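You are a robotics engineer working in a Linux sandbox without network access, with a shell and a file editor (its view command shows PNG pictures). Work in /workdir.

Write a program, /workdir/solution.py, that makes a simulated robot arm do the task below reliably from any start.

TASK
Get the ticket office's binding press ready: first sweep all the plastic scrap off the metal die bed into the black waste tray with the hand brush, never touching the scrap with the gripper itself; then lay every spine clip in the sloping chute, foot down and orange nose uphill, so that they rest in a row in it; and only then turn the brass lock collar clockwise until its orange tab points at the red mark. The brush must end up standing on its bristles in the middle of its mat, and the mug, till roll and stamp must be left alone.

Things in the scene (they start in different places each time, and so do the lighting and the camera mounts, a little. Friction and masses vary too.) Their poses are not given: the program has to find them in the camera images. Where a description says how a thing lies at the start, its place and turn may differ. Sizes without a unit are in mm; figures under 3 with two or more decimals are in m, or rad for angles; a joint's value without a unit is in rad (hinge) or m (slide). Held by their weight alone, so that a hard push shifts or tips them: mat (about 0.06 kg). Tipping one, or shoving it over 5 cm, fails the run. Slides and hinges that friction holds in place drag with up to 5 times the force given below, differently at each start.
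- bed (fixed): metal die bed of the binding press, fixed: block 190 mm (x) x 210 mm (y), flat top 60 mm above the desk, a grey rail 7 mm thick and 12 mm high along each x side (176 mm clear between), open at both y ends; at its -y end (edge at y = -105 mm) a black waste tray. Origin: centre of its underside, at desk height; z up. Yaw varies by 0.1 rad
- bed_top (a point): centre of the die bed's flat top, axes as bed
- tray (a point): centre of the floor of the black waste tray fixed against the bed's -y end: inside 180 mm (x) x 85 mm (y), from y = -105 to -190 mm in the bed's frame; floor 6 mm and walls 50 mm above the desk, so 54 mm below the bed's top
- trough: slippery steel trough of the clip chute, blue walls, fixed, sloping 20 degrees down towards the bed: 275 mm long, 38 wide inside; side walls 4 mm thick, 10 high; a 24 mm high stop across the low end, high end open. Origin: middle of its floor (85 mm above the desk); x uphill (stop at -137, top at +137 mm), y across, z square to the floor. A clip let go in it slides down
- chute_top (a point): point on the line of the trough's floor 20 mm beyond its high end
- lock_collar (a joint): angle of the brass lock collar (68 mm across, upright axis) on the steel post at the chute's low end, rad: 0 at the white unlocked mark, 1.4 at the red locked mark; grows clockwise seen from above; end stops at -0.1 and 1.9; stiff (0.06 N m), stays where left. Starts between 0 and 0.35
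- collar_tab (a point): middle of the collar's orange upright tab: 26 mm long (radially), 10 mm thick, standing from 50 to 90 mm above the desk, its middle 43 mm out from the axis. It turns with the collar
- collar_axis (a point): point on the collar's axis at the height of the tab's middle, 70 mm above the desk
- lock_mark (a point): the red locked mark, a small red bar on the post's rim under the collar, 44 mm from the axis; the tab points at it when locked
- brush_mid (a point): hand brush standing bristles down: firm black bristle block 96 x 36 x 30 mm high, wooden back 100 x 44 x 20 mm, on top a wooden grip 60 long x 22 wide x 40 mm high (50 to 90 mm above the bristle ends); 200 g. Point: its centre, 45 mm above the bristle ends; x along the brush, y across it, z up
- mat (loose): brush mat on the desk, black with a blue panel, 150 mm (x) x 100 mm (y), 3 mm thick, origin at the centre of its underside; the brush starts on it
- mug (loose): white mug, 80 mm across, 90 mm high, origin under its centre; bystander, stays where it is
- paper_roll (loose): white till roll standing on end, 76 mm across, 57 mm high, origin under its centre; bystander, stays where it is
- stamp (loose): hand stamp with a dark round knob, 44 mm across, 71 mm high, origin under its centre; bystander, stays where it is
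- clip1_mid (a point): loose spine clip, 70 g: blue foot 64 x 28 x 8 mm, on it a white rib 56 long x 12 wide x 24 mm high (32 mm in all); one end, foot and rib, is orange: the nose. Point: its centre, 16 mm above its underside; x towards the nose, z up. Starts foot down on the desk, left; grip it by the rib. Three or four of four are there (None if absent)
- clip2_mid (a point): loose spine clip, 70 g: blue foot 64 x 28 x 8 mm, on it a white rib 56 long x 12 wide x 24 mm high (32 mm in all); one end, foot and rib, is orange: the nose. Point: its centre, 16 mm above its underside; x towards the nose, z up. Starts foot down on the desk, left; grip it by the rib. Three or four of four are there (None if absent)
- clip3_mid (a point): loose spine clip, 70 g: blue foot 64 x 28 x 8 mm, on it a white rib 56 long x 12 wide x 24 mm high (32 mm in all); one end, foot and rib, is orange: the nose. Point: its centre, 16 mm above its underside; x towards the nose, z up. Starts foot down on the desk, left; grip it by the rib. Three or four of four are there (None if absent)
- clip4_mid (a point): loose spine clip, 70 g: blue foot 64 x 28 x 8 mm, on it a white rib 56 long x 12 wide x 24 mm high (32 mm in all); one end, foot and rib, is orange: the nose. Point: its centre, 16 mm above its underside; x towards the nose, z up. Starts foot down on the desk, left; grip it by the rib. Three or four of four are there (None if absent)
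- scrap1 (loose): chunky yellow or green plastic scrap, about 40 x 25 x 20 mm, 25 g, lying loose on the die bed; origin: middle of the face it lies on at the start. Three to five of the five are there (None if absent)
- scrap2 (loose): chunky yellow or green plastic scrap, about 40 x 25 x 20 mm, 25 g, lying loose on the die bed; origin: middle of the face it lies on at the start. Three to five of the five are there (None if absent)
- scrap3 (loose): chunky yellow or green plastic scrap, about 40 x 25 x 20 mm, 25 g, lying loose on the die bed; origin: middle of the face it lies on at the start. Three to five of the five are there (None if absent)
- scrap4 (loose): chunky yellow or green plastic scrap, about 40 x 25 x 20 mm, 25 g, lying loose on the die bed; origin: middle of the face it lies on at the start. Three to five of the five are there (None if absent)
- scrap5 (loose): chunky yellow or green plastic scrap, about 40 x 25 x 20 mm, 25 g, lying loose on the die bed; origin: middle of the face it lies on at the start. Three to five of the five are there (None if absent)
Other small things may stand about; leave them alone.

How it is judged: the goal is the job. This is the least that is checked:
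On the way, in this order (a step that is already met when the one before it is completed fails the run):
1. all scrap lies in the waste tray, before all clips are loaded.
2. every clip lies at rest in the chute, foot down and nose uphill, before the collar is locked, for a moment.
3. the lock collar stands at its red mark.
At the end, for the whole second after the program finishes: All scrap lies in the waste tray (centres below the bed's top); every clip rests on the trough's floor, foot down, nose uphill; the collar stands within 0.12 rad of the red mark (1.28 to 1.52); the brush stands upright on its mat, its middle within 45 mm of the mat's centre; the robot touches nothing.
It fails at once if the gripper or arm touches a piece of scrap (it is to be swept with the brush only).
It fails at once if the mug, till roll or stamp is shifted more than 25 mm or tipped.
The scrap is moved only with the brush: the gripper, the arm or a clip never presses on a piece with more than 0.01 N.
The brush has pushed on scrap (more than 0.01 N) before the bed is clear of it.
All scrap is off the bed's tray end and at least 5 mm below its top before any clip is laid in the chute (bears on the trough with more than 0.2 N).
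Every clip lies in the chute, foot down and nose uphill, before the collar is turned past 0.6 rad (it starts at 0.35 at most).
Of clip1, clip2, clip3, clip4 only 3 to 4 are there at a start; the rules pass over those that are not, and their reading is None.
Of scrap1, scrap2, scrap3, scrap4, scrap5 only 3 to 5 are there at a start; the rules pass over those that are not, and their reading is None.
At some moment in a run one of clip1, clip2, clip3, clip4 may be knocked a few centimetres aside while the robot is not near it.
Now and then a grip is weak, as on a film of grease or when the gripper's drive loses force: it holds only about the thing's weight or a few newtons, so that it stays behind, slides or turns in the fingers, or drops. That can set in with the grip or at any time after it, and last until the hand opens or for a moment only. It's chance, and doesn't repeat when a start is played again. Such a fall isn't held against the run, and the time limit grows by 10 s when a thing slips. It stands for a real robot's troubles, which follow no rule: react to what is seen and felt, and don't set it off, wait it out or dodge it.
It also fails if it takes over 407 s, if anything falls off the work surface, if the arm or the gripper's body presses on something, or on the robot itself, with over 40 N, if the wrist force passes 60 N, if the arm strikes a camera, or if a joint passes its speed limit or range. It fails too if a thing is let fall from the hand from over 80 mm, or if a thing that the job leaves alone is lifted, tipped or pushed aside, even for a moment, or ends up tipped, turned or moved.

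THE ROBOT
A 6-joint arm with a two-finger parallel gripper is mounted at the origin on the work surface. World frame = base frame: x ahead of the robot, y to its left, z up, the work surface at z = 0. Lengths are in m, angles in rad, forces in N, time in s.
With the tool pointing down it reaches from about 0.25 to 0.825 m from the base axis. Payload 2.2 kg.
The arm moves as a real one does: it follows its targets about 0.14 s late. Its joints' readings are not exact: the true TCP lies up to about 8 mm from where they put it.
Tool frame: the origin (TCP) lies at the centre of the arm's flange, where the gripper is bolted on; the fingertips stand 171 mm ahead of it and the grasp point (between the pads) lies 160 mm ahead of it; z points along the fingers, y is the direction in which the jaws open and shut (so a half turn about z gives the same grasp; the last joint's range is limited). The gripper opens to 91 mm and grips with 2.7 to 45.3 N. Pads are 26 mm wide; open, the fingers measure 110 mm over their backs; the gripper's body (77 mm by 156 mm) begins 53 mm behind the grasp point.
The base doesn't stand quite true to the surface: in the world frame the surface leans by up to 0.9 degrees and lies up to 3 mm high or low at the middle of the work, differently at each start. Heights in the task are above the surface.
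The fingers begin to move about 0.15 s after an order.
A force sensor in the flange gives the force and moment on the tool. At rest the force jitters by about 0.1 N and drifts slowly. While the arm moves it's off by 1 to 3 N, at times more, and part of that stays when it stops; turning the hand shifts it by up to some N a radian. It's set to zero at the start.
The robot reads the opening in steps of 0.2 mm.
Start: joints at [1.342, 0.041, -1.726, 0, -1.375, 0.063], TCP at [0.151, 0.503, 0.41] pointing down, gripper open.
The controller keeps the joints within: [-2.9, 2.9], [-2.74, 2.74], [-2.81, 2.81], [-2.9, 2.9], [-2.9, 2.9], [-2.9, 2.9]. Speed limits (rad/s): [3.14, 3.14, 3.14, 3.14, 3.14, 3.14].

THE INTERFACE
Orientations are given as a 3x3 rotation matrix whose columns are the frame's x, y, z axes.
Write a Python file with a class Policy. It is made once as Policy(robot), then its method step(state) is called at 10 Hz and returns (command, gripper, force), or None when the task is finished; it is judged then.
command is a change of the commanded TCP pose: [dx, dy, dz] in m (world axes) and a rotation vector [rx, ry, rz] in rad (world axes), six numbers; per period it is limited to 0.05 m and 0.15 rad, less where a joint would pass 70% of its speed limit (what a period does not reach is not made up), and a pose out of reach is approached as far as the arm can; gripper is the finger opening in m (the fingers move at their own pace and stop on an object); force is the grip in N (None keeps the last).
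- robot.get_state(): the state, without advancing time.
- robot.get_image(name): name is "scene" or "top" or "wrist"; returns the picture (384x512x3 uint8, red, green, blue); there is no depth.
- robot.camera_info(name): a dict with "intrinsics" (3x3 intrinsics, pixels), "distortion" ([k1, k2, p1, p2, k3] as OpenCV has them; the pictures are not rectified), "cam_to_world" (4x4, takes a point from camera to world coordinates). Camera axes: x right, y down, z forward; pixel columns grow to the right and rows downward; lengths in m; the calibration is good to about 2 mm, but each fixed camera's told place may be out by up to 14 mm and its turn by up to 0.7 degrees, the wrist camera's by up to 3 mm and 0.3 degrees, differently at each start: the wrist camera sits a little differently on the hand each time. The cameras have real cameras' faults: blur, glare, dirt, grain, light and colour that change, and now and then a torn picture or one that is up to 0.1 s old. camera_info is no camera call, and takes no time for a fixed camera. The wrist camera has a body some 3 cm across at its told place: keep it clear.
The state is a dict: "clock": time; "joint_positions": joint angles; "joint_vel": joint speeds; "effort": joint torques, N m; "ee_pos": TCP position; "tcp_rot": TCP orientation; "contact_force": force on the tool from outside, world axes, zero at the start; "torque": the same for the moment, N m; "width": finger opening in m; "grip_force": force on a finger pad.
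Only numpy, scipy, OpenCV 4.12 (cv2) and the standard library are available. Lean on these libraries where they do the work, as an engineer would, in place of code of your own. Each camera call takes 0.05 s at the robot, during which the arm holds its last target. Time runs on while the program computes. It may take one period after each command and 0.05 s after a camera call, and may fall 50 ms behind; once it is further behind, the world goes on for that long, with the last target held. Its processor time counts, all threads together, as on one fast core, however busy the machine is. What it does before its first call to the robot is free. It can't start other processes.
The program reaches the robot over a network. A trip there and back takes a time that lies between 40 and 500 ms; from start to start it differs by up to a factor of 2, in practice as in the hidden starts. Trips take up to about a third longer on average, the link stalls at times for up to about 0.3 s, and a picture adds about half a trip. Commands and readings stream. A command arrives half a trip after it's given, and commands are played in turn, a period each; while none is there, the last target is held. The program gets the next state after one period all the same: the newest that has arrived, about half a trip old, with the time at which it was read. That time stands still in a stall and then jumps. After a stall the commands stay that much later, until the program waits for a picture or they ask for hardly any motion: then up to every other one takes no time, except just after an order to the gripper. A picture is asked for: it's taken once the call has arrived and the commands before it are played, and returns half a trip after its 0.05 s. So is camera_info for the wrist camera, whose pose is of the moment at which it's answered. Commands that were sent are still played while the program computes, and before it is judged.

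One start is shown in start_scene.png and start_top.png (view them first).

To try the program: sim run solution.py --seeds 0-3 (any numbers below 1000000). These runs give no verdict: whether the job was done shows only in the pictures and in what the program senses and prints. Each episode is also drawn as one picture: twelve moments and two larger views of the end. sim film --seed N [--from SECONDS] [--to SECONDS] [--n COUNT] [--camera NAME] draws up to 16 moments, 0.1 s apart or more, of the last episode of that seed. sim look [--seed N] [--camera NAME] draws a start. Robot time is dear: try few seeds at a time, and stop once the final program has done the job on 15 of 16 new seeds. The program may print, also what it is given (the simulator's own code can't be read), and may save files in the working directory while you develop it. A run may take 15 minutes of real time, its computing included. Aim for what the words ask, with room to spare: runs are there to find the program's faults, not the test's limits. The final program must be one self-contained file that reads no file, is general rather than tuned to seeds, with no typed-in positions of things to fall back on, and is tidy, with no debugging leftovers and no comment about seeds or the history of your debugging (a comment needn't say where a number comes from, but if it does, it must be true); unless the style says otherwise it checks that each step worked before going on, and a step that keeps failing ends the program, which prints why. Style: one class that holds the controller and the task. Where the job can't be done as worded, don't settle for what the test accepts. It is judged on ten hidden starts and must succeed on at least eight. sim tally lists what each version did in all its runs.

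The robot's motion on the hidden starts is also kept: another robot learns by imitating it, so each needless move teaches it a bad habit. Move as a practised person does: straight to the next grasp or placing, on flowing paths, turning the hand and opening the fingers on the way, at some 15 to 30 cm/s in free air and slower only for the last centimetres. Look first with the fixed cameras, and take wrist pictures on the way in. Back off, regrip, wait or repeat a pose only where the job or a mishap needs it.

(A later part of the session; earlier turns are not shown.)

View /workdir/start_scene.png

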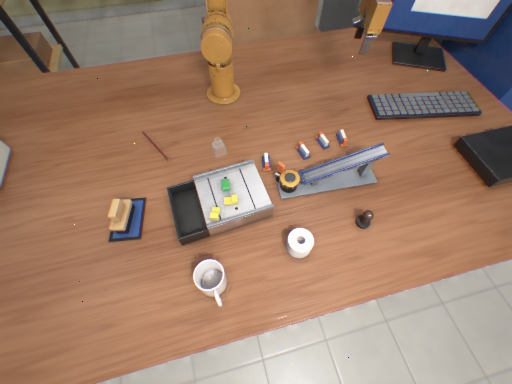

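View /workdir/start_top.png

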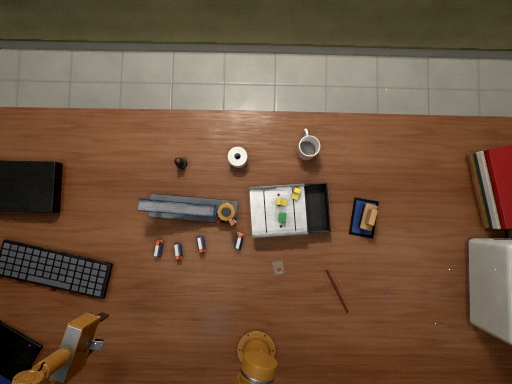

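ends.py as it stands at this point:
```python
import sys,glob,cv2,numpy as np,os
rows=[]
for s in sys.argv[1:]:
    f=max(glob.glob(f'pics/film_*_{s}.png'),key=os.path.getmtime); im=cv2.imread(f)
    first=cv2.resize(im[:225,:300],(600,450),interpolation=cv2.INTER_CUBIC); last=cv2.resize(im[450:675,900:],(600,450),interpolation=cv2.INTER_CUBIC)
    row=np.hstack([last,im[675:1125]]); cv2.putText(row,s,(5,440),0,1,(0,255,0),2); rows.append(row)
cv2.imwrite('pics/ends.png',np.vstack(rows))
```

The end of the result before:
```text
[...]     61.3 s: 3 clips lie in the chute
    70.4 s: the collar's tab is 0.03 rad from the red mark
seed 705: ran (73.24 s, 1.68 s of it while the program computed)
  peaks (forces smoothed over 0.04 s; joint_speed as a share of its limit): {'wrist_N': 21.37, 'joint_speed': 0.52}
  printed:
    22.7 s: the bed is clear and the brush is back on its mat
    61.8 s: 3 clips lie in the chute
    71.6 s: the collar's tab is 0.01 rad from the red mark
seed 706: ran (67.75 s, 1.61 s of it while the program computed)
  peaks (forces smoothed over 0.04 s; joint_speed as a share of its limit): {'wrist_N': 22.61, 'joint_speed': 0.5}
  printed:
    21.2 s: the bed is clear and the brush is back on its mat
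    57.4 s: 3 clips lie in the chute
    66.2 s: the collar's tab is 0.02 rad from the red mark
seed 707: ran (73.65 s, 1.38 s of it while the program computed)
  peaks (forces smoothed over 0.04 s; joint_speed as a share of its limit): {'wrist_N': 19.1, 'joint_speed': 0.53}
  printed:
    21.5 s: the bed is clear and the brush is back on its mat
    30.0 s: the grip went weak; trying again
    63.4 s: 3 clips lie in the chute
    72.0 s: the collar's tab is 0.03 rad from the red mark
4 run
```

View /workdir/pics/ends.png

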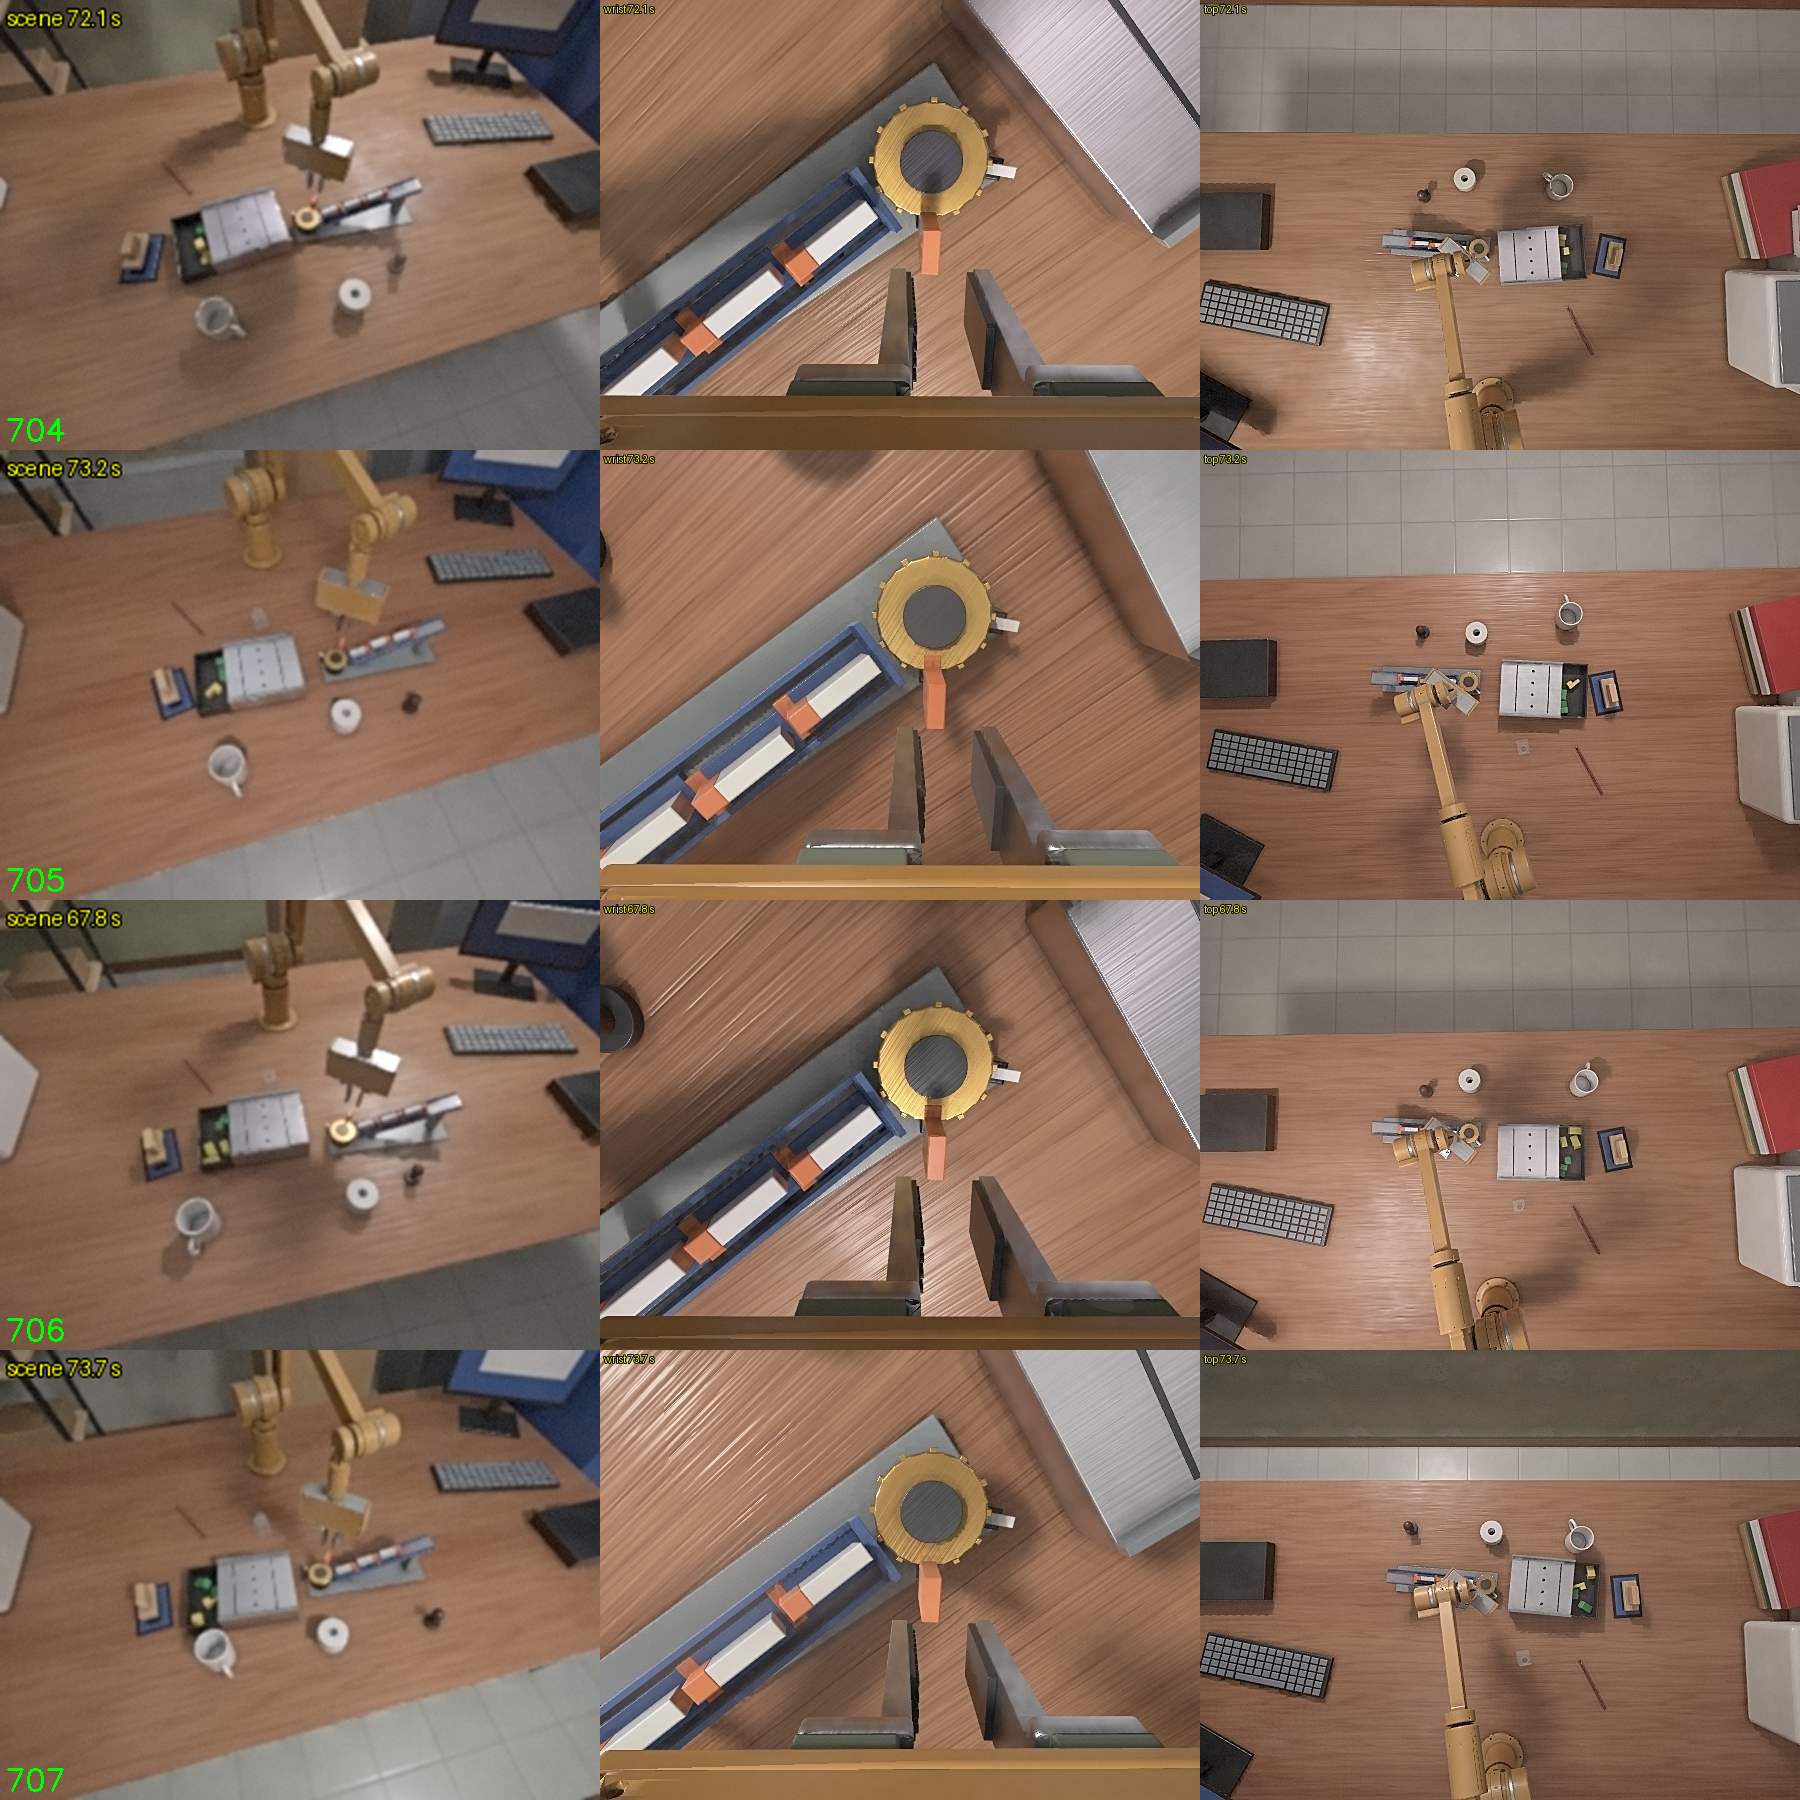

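```bash
cd /workdir; cat > starts.py <<'E'
import sys,subprocess,re,cv2,numpy as np
ims=[]
for s in sys.argv[1:]:
    o=subprocess.run(['sim','look','--seed',s,'--camera','top'],capture_output=True,text=True).stdout; im=cv2.imread(re.findall(r'/\S+png',o)[-1]); h,w=im.shape[:2]
    im=cv2.resize(im[int(.3*h):int(.75*h),int(.2*w):int(.8*w)],(600,338),interpolation=cv2.INTER_CUBIC); cv2.putText(im,s,(5,330),0,1,(0,255,0),2); ims.append(im)
ims+=[ims[0]*0]*(-len(ims)%3); cv2.imwrite('pics/t.png',np.vstack([np.hstack(ims[i:i+3]) for i in range(0,len(ims),3)]))
E
python3 starts.py 700 701 702 703 704 705 706 707
```

View /workdir/pics/t.png

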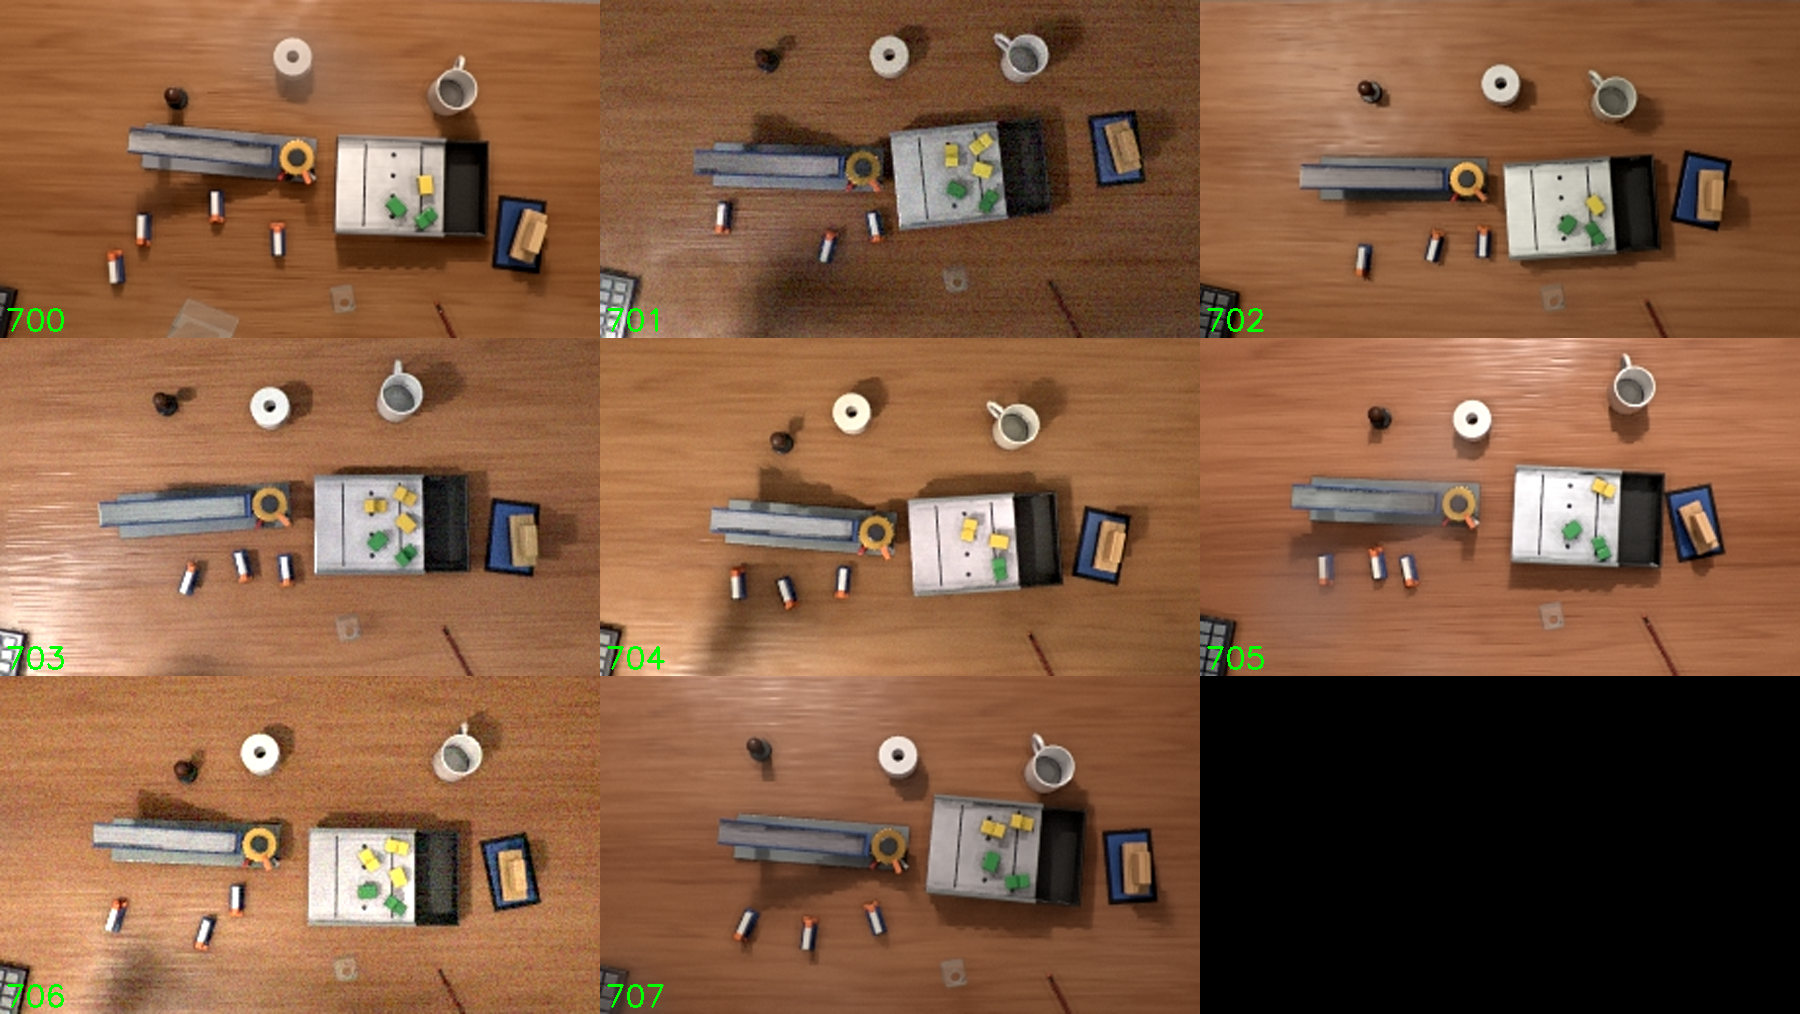

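```bash
cd /workdir; sim run solution.py --seeds 708-711 | grep -v drawn; python3 ends.py 708 709 710 711
```

View /workdir/pics/ends.png

```text
seed 708: ran (69.21 s, 1.66 s of it while the program computed)
  peaks (forces smoothed over 0.04 s; joint_speed as a share of its limit): {'wrist_N': 17.42, 'joint_speed': 0.55}
  printed:
    21.4 s: the bed is clear and the brush is back on its mat
    58.6 s: 3 clips lie in the chute
    67.6 s: the collar's tab is 0.02 rad from the red mark
seed 709: ran (79.59 s, 1.66 s of it while the program computed)
  peaks (forces smoothed over 0.04 s; joint_speed as a share of its limit): {'wrist_N': 23.11, 'joint_speed': 0.54}
  printed:
    22.2 s: the bed is clear and the brush is back on its mat
    68.8 s: 4 clips lie in the chute
    78.0 s: the collar's tab is 0.02 rad from the red mark
seed 710: ran (88.51 s, 1.86 s of it while the program computed)
  peaks (forces smoothed over 0.04 s; joint_speed as a share of its limit): {'wrist_N': 18.34, 'joint_speed': 0.52}
  printed:
    21.8 s: the bed is clear and the brush is back on its mat
    62.7 s: it slipped from the fingers; trying again
    77.8 s: 4 clips lie in the chute
    86.9 s: the collar's tab is 0.01 rad from the red mark
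seed 711: ran (80.76 s, 2.15 s of it while the program computed)
  peaks (forces smoothed over 0.04 s; joint_speed as a share of its limit): {'wrist_N': 19.75, 'joint_speed': 0.59}
  printed:
    22.1 s: the bed is clear and the brush is back on its mat
    70.2 s: 4 clips lie in the chute
    79.2 s: the collar's tab is 0.02 rad from the red mark
4 run
```

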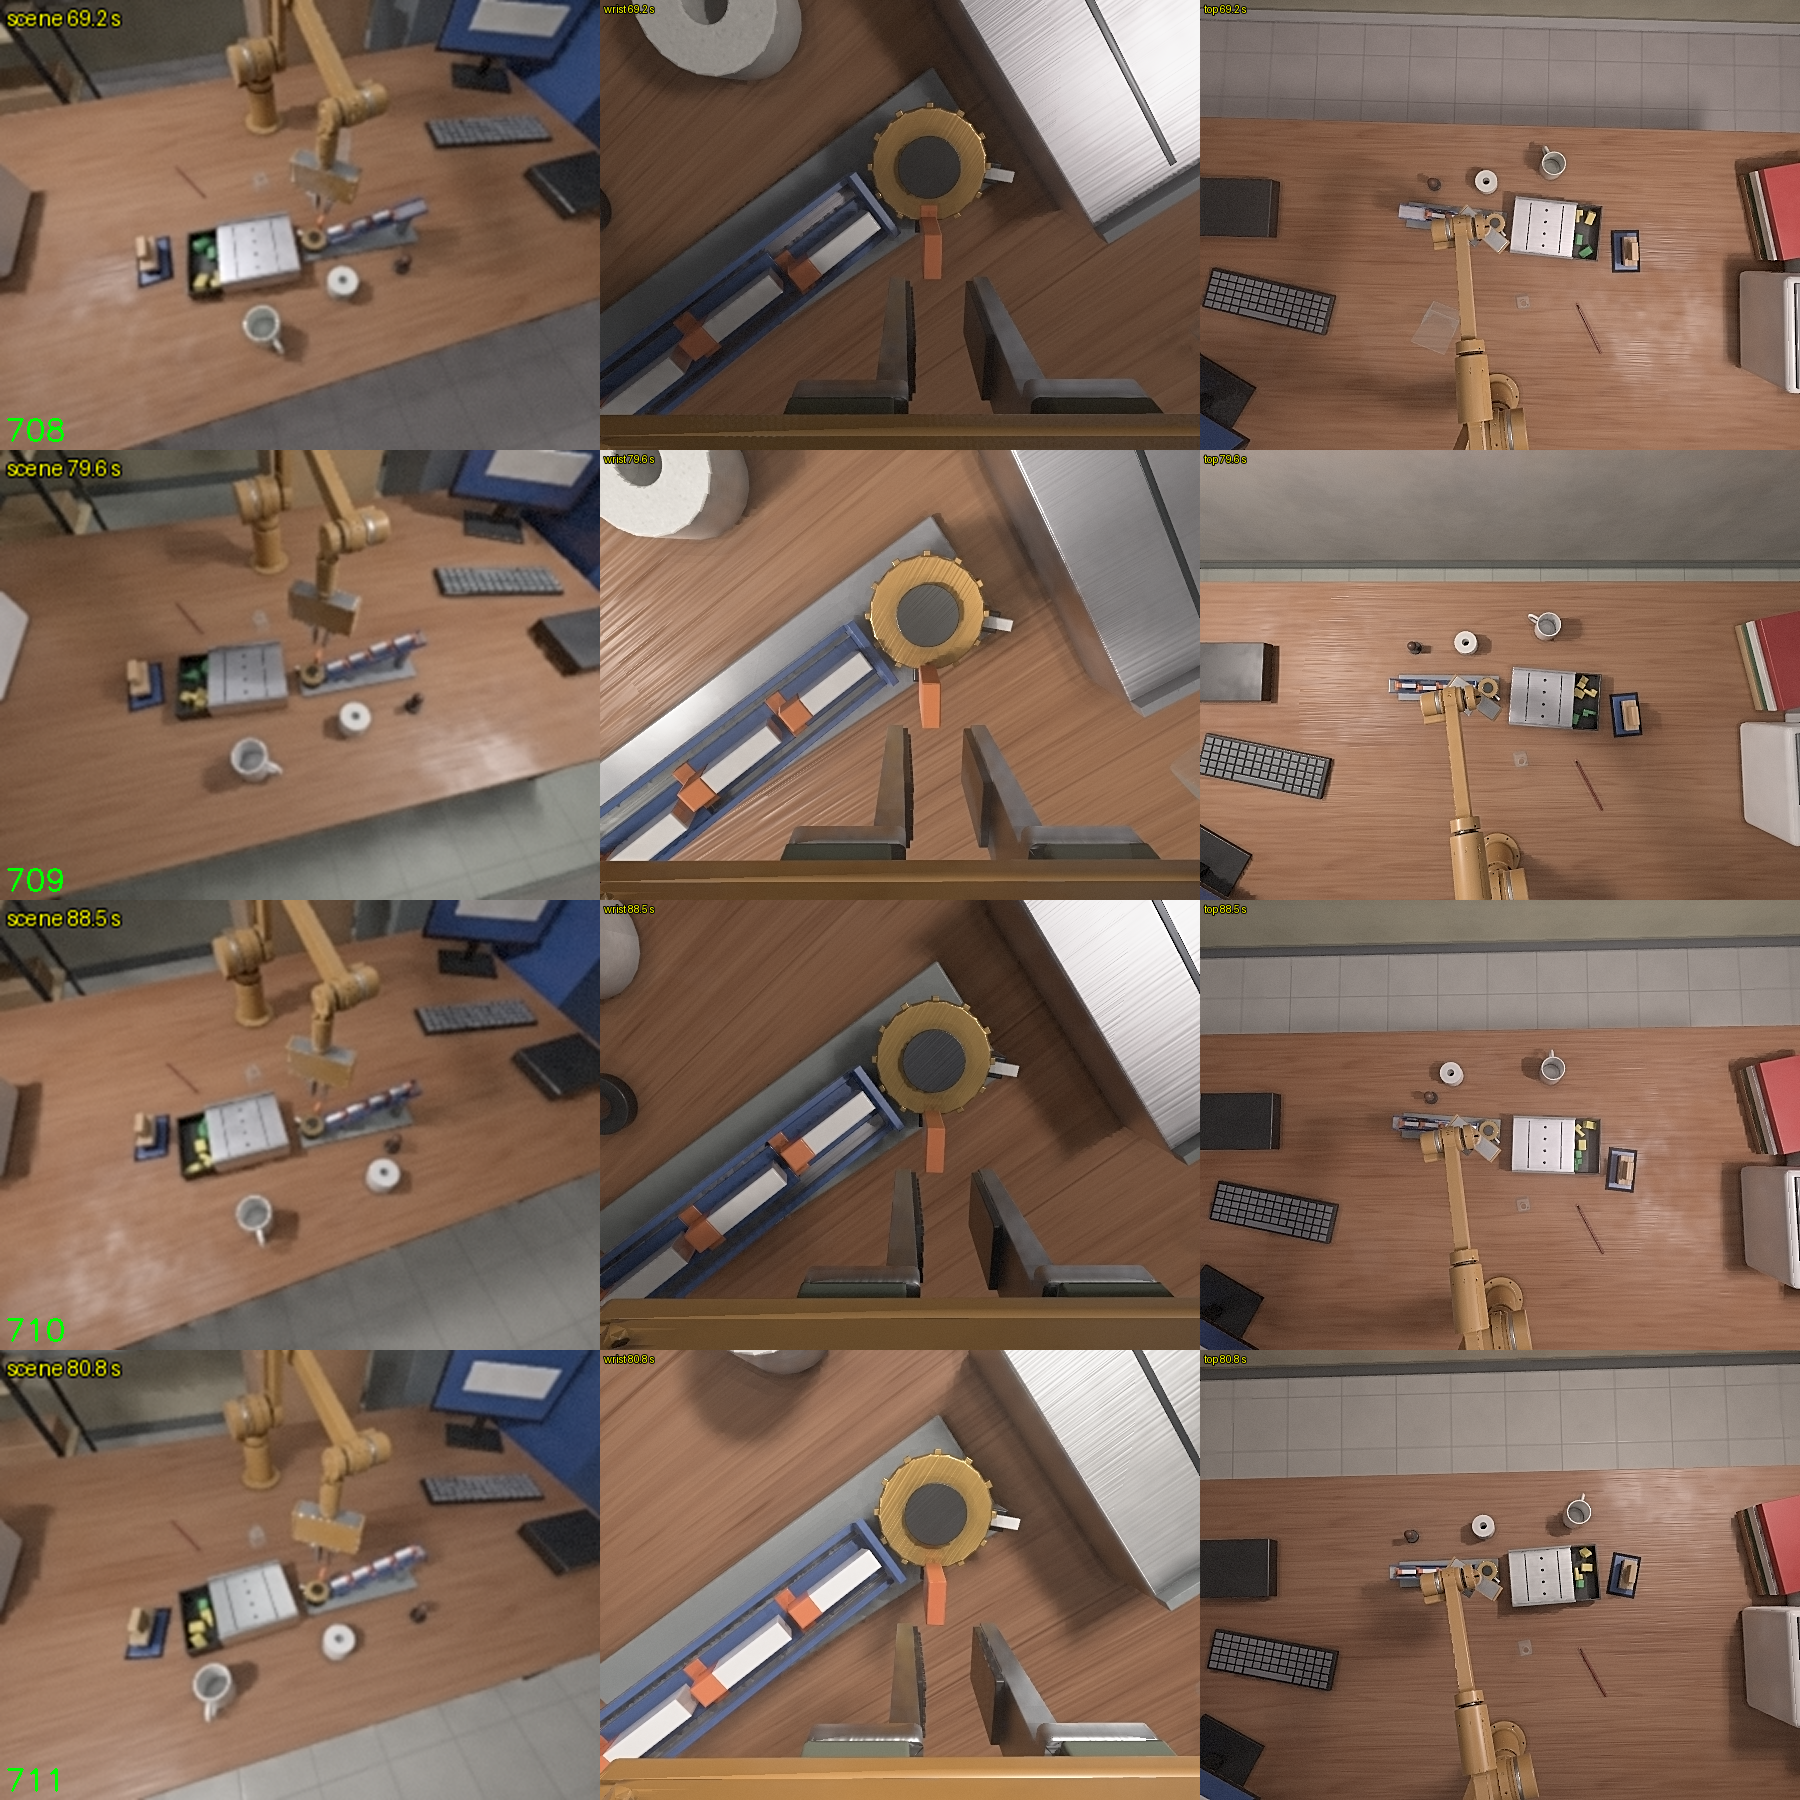

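```bash
cd /workdir; sim run solution.py --seeds 712-715 | grep -v drawn; python3 ends.py 712 713 714 715; python3 starts.py 708 709 710 711 712 713 714 715; sim tally | tail -12
```

View /workdir/pics/ends.png

View /workdir/pics/t.png

```text
seed 712: ran (69.08 s, 1.75 s of it while the program computed)
  peaks (forces smoothed over 0.04 s; joint_speed as a share of its limit): {'wrist_N': 19.59, 'joint_speed': 0.52}
  printed:
    21.6 s: the bed is clear and the brush is back on its mat
    58.4 s: 3 clips lie in the chute
    67.5 s: the collar's tab is 0.00 rad from the red mark
seed 713: ran (81.05 s, 1.5 s of it while the program computed)
  peaks (forces smoothed over 0.04 s; joint_speed as a share of its limit): {'wrist_N': 21.5, 'joint_speed': 0.48}
  printed:
    22.2 s: the bed is clear and the brush is back on its mat
    70.2 s: 4 clips lie in the chute
    79.4 s: the collar's tab is 0.01 rad from the red mark
seed 714: ran (79.28 s, 1.63 s of it while the program computed)
  peaks (forces smoothed over 0.04 s; joint_speed as a share of its limit): {'wrist_N': 14.89, 'joint_speed': 0.5}
  printed:
    21.7 s: the bed is clear and the brush is back on its mat
    68.8 s: 4 clips lie in the chute
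    77.7 s: the collar's tab is 0.02 rad from the red mark
seed 715: ran (70.72 s, 2.27 s of it while the program computed)
  peaks (forces smoothed over 0.04 s; joint_speed as a share of its limit): {'wrist_N': 16.98, 'joint_speed': 0.48}
  printed:
    22.1 s: the bed is clear and the brush is back on its mat
    59.8 s: 3 clips lie in the chute
    69.1 s: the collar's tab is 0.01 rad from the red mark
4 run
version 19, solution.py: 4 runs, on seeds 400-403; peak wrist force 22 N, highest fall 22 mm, largest shift of a thing to be left alone 0 mm
version 20, dev.py: 1 runs, on seeds 400; peak wrist force 1 N, highest fall 0 mm, largest shift of a thing to be left alone 0 mm
version 21, solution.py: 8 runs, on seeds 500-507; peak wrist force 38 N, highest fall 24 mm, largest shift of a thing to be left alone 0 mm
version 22, dev.py: 1 runs, on seeds 506; peak wrist force 3 N, highest fall 20 mm, largest shift of a thing to be left alone 0 mm
version 23, dev.py: 1 runs, on seeds 506; peak wrist force 19 N, highest fall 23 mm, largest shift of a thing to be left alone 0 mm
version 24, solution.py: 16 runs, on seeds 600-615; peak wrist force 61 N, highest fall 23 mm, largest shift of a thing to be left alone 0 mm
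version 25, dev.py: 1 runs, on seeds 612; peak wrist force 4 N, highest fall 24 mm, largest shift of a thing to be left alone 0 mm
version 26, dev.py: 1 runs, on seeds 608; peak wrist force 3 N, highest fall 20 mm, largest shift of a thing to be left alone 0 mm
version 27, dev.py: 1 runs, on seeds 612; peak wrist force 20 N, highest fall 24 mm, largest shift of a thing to be left alone 0 mm
version 28, dev.py: 1 runs, on seeds 608; peak wrist force 3 N, highest fall 1 mm, largest shift of a thing to be left alone 0 mm
version 29, dev.py: 1 runs, on seeds 608; peak wrist force 3 N, highest fall 18 mm, largest shift of a thing to be left alone 0 mm
version 30, solution.py as it stands: 16 runs, on seeds 700-715; peak wrist force 23 N, highest fall 64 mm, largest shift of a thing to be left alone 0 mm
```

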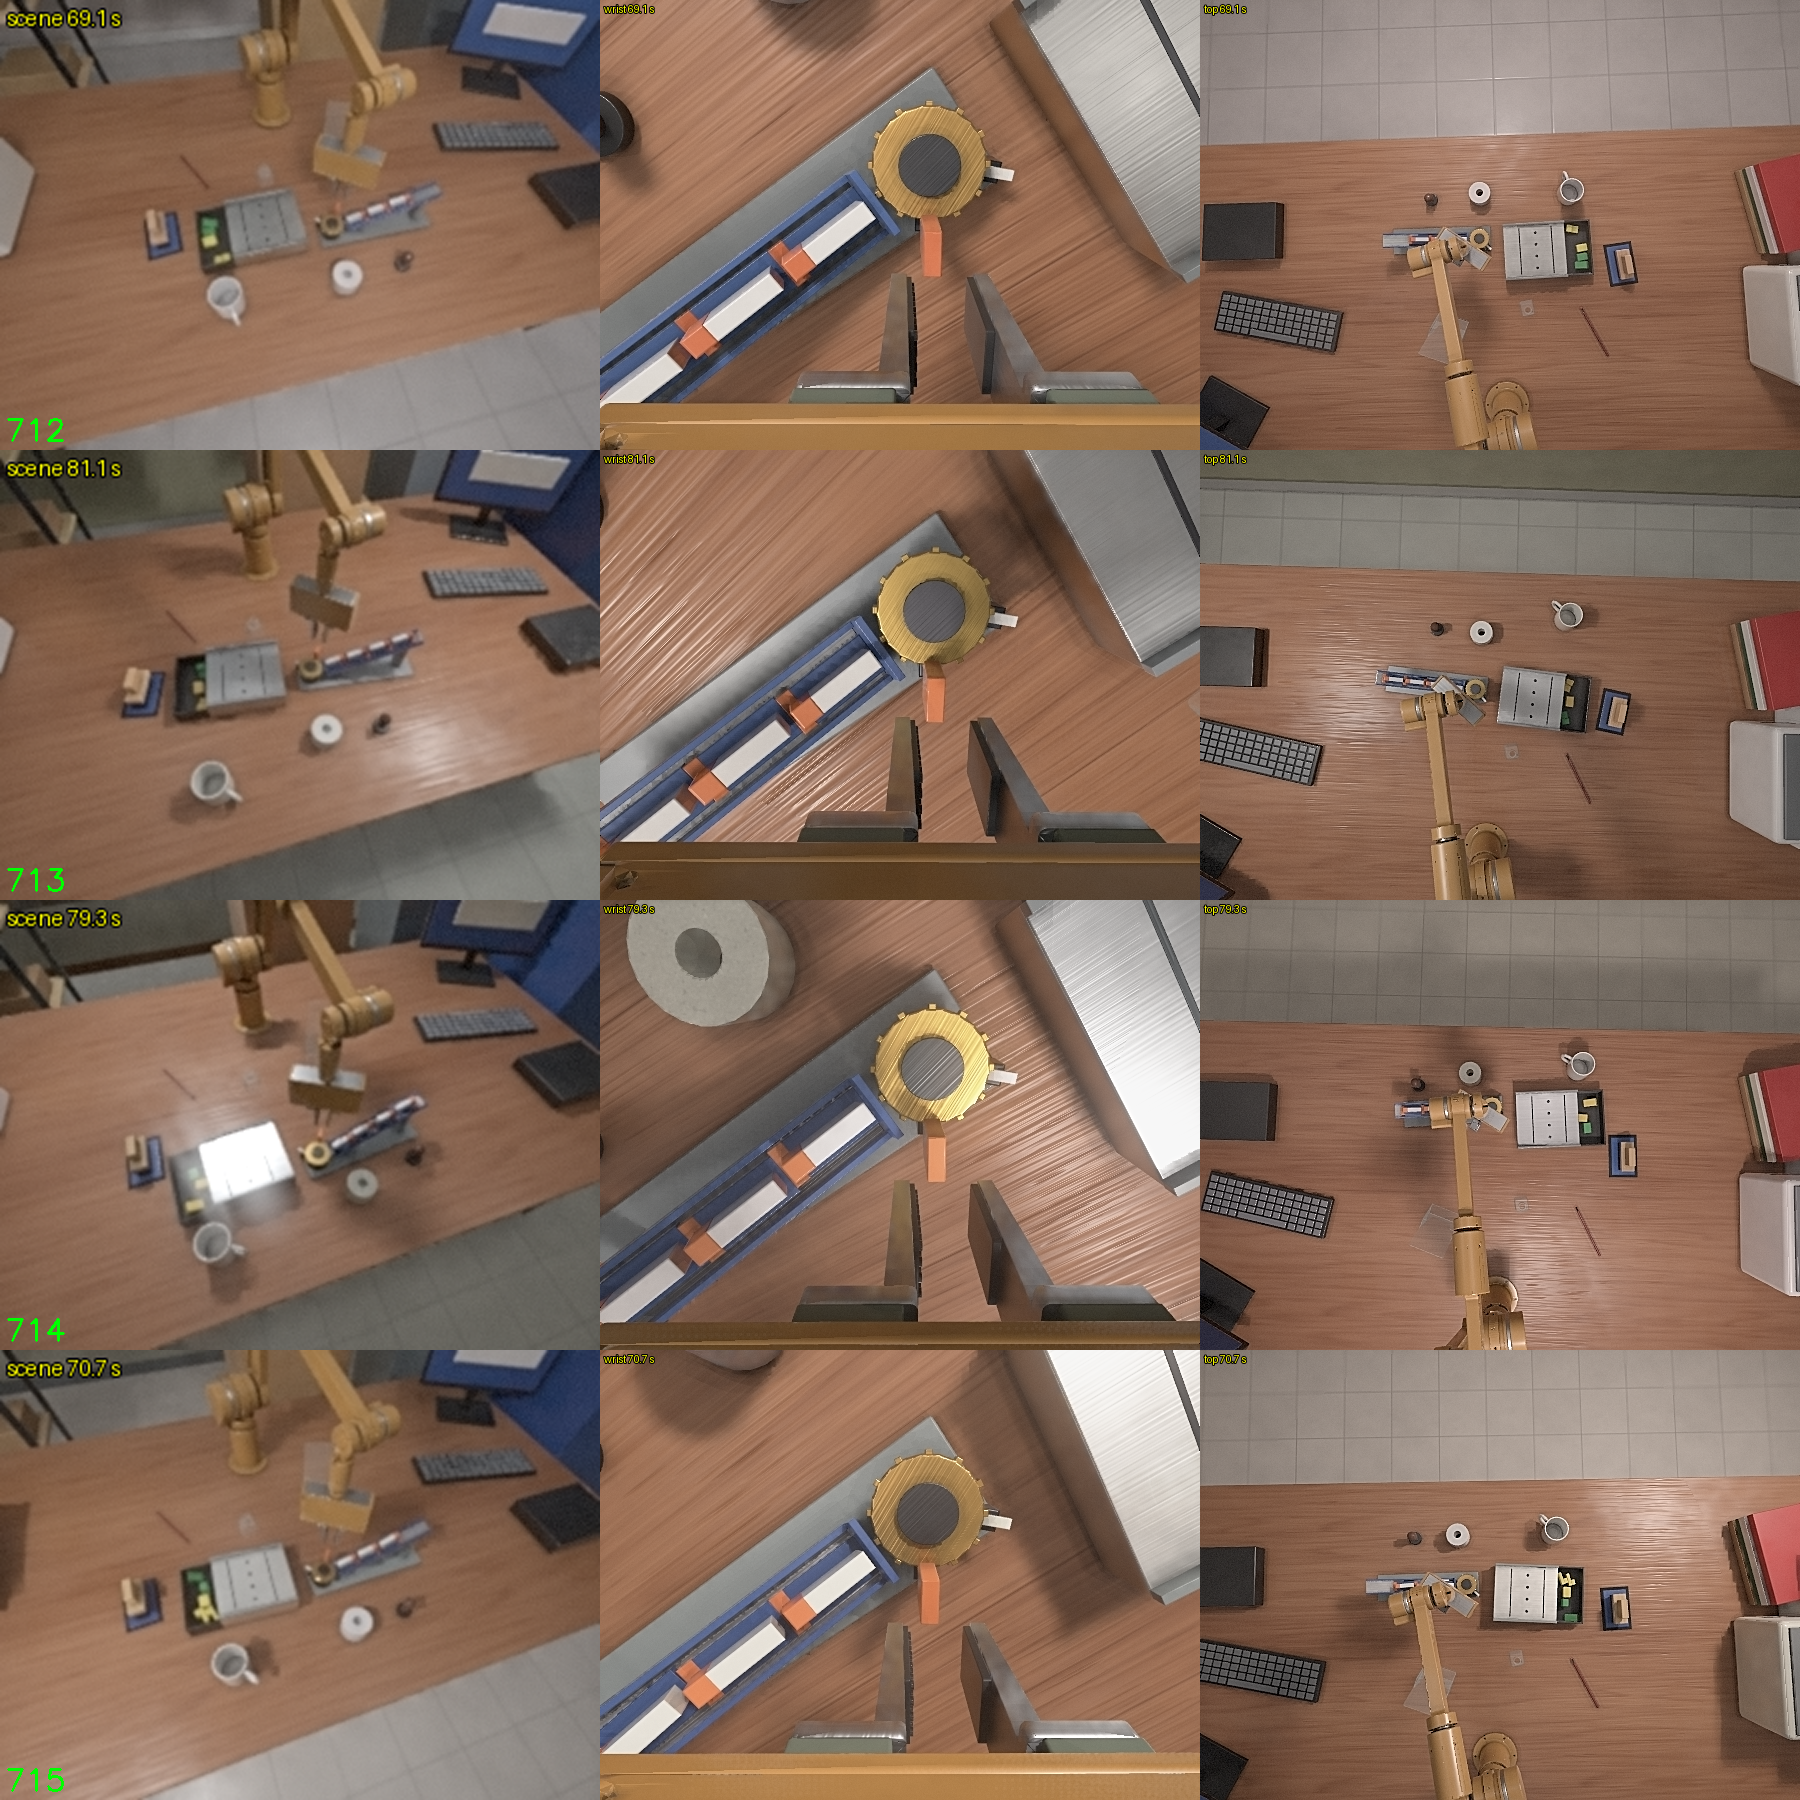

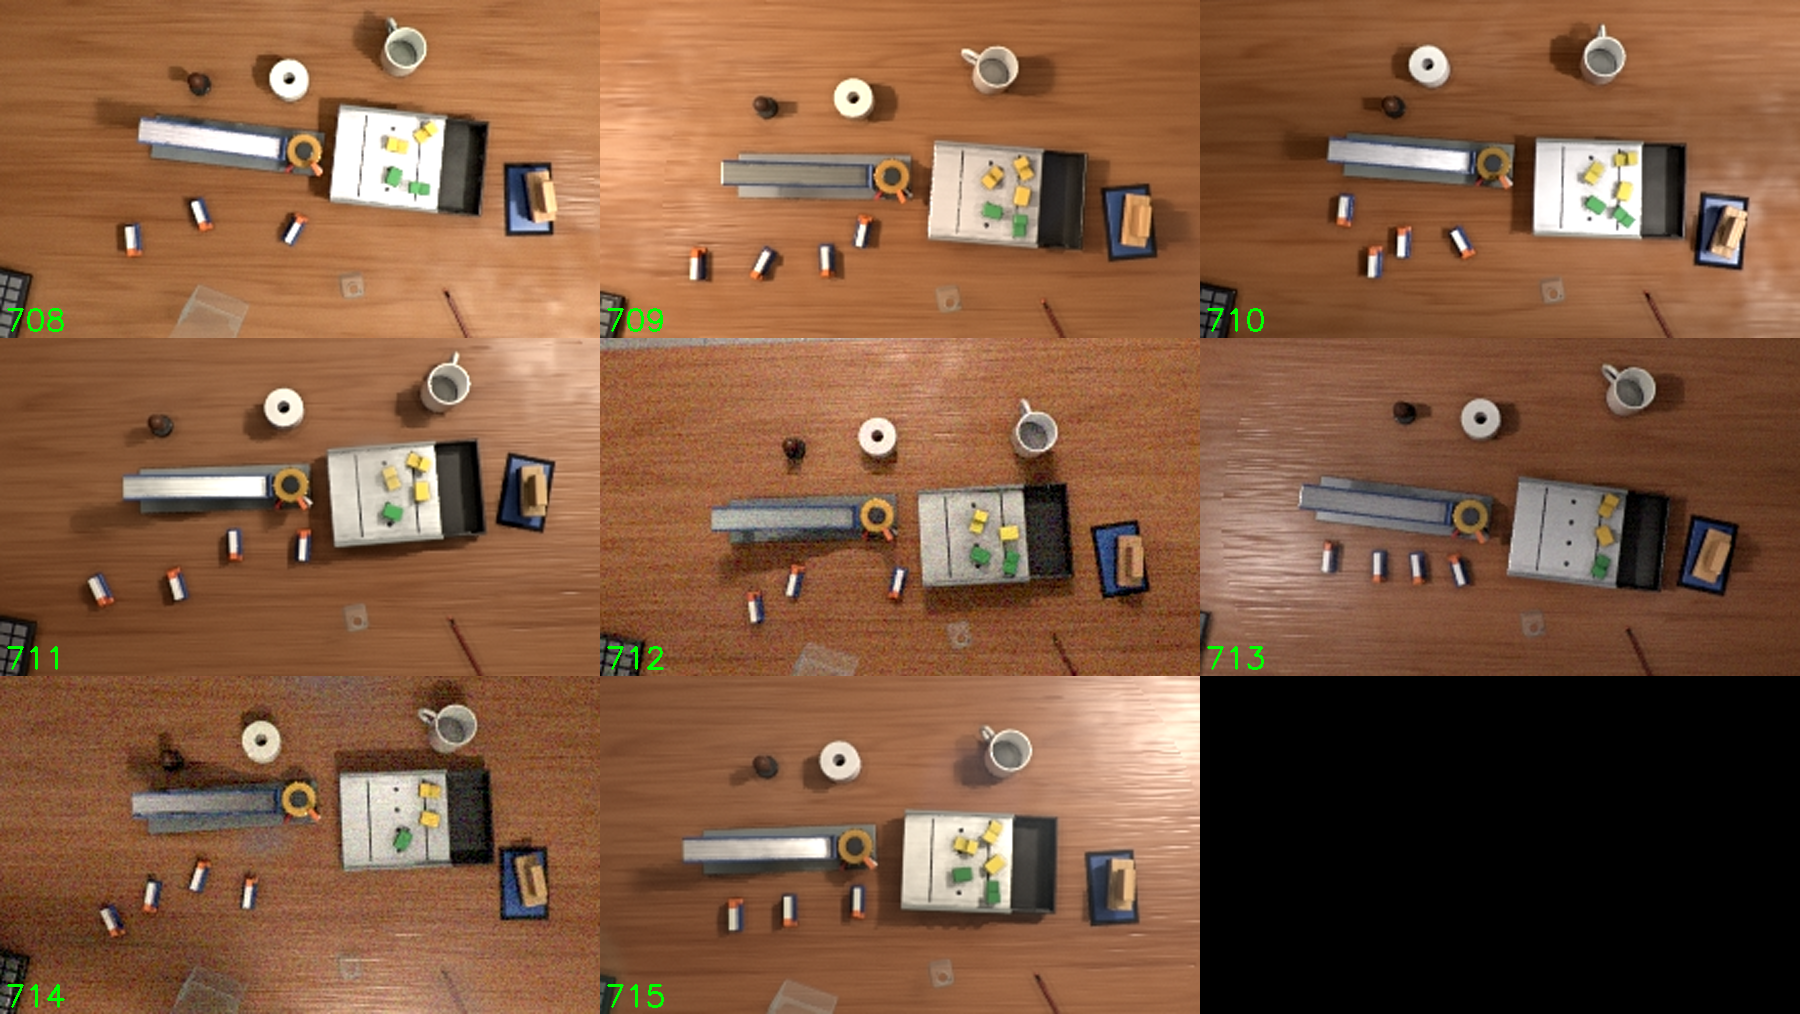

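```bash
cd /workdir; f=$(sim film --seed 710 --from 61 --to 63.2 --n 12 --camera wrist | grep -o '/.*png'); cp $f pics/t.png; grep -c '' solution.py; grep -n '^class \|^import\|^from\|open(' solution.py
```

View /workdir/pics/t.png

```text
1284
7:from collections import Counter, deque
8:from contextlib import suppress
9:from types import SimpleNamespace
11:import cv2
12:import numpy as np
13:from scipy.ndimage import convolve1d, maximum_filter
14:from scipy.optimize import linear_sum_assignment
15:from scipy.spatial.distance import cdist
16:from scipy.spatial.transform import Rotation
677:class Policy:
```

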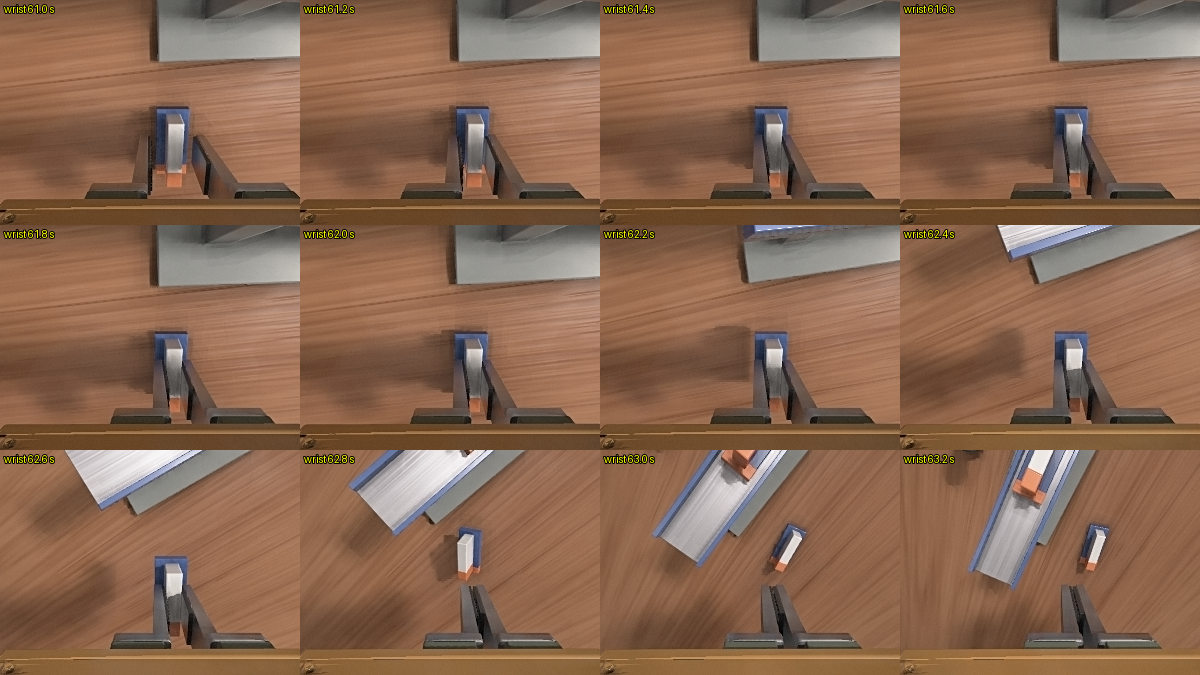

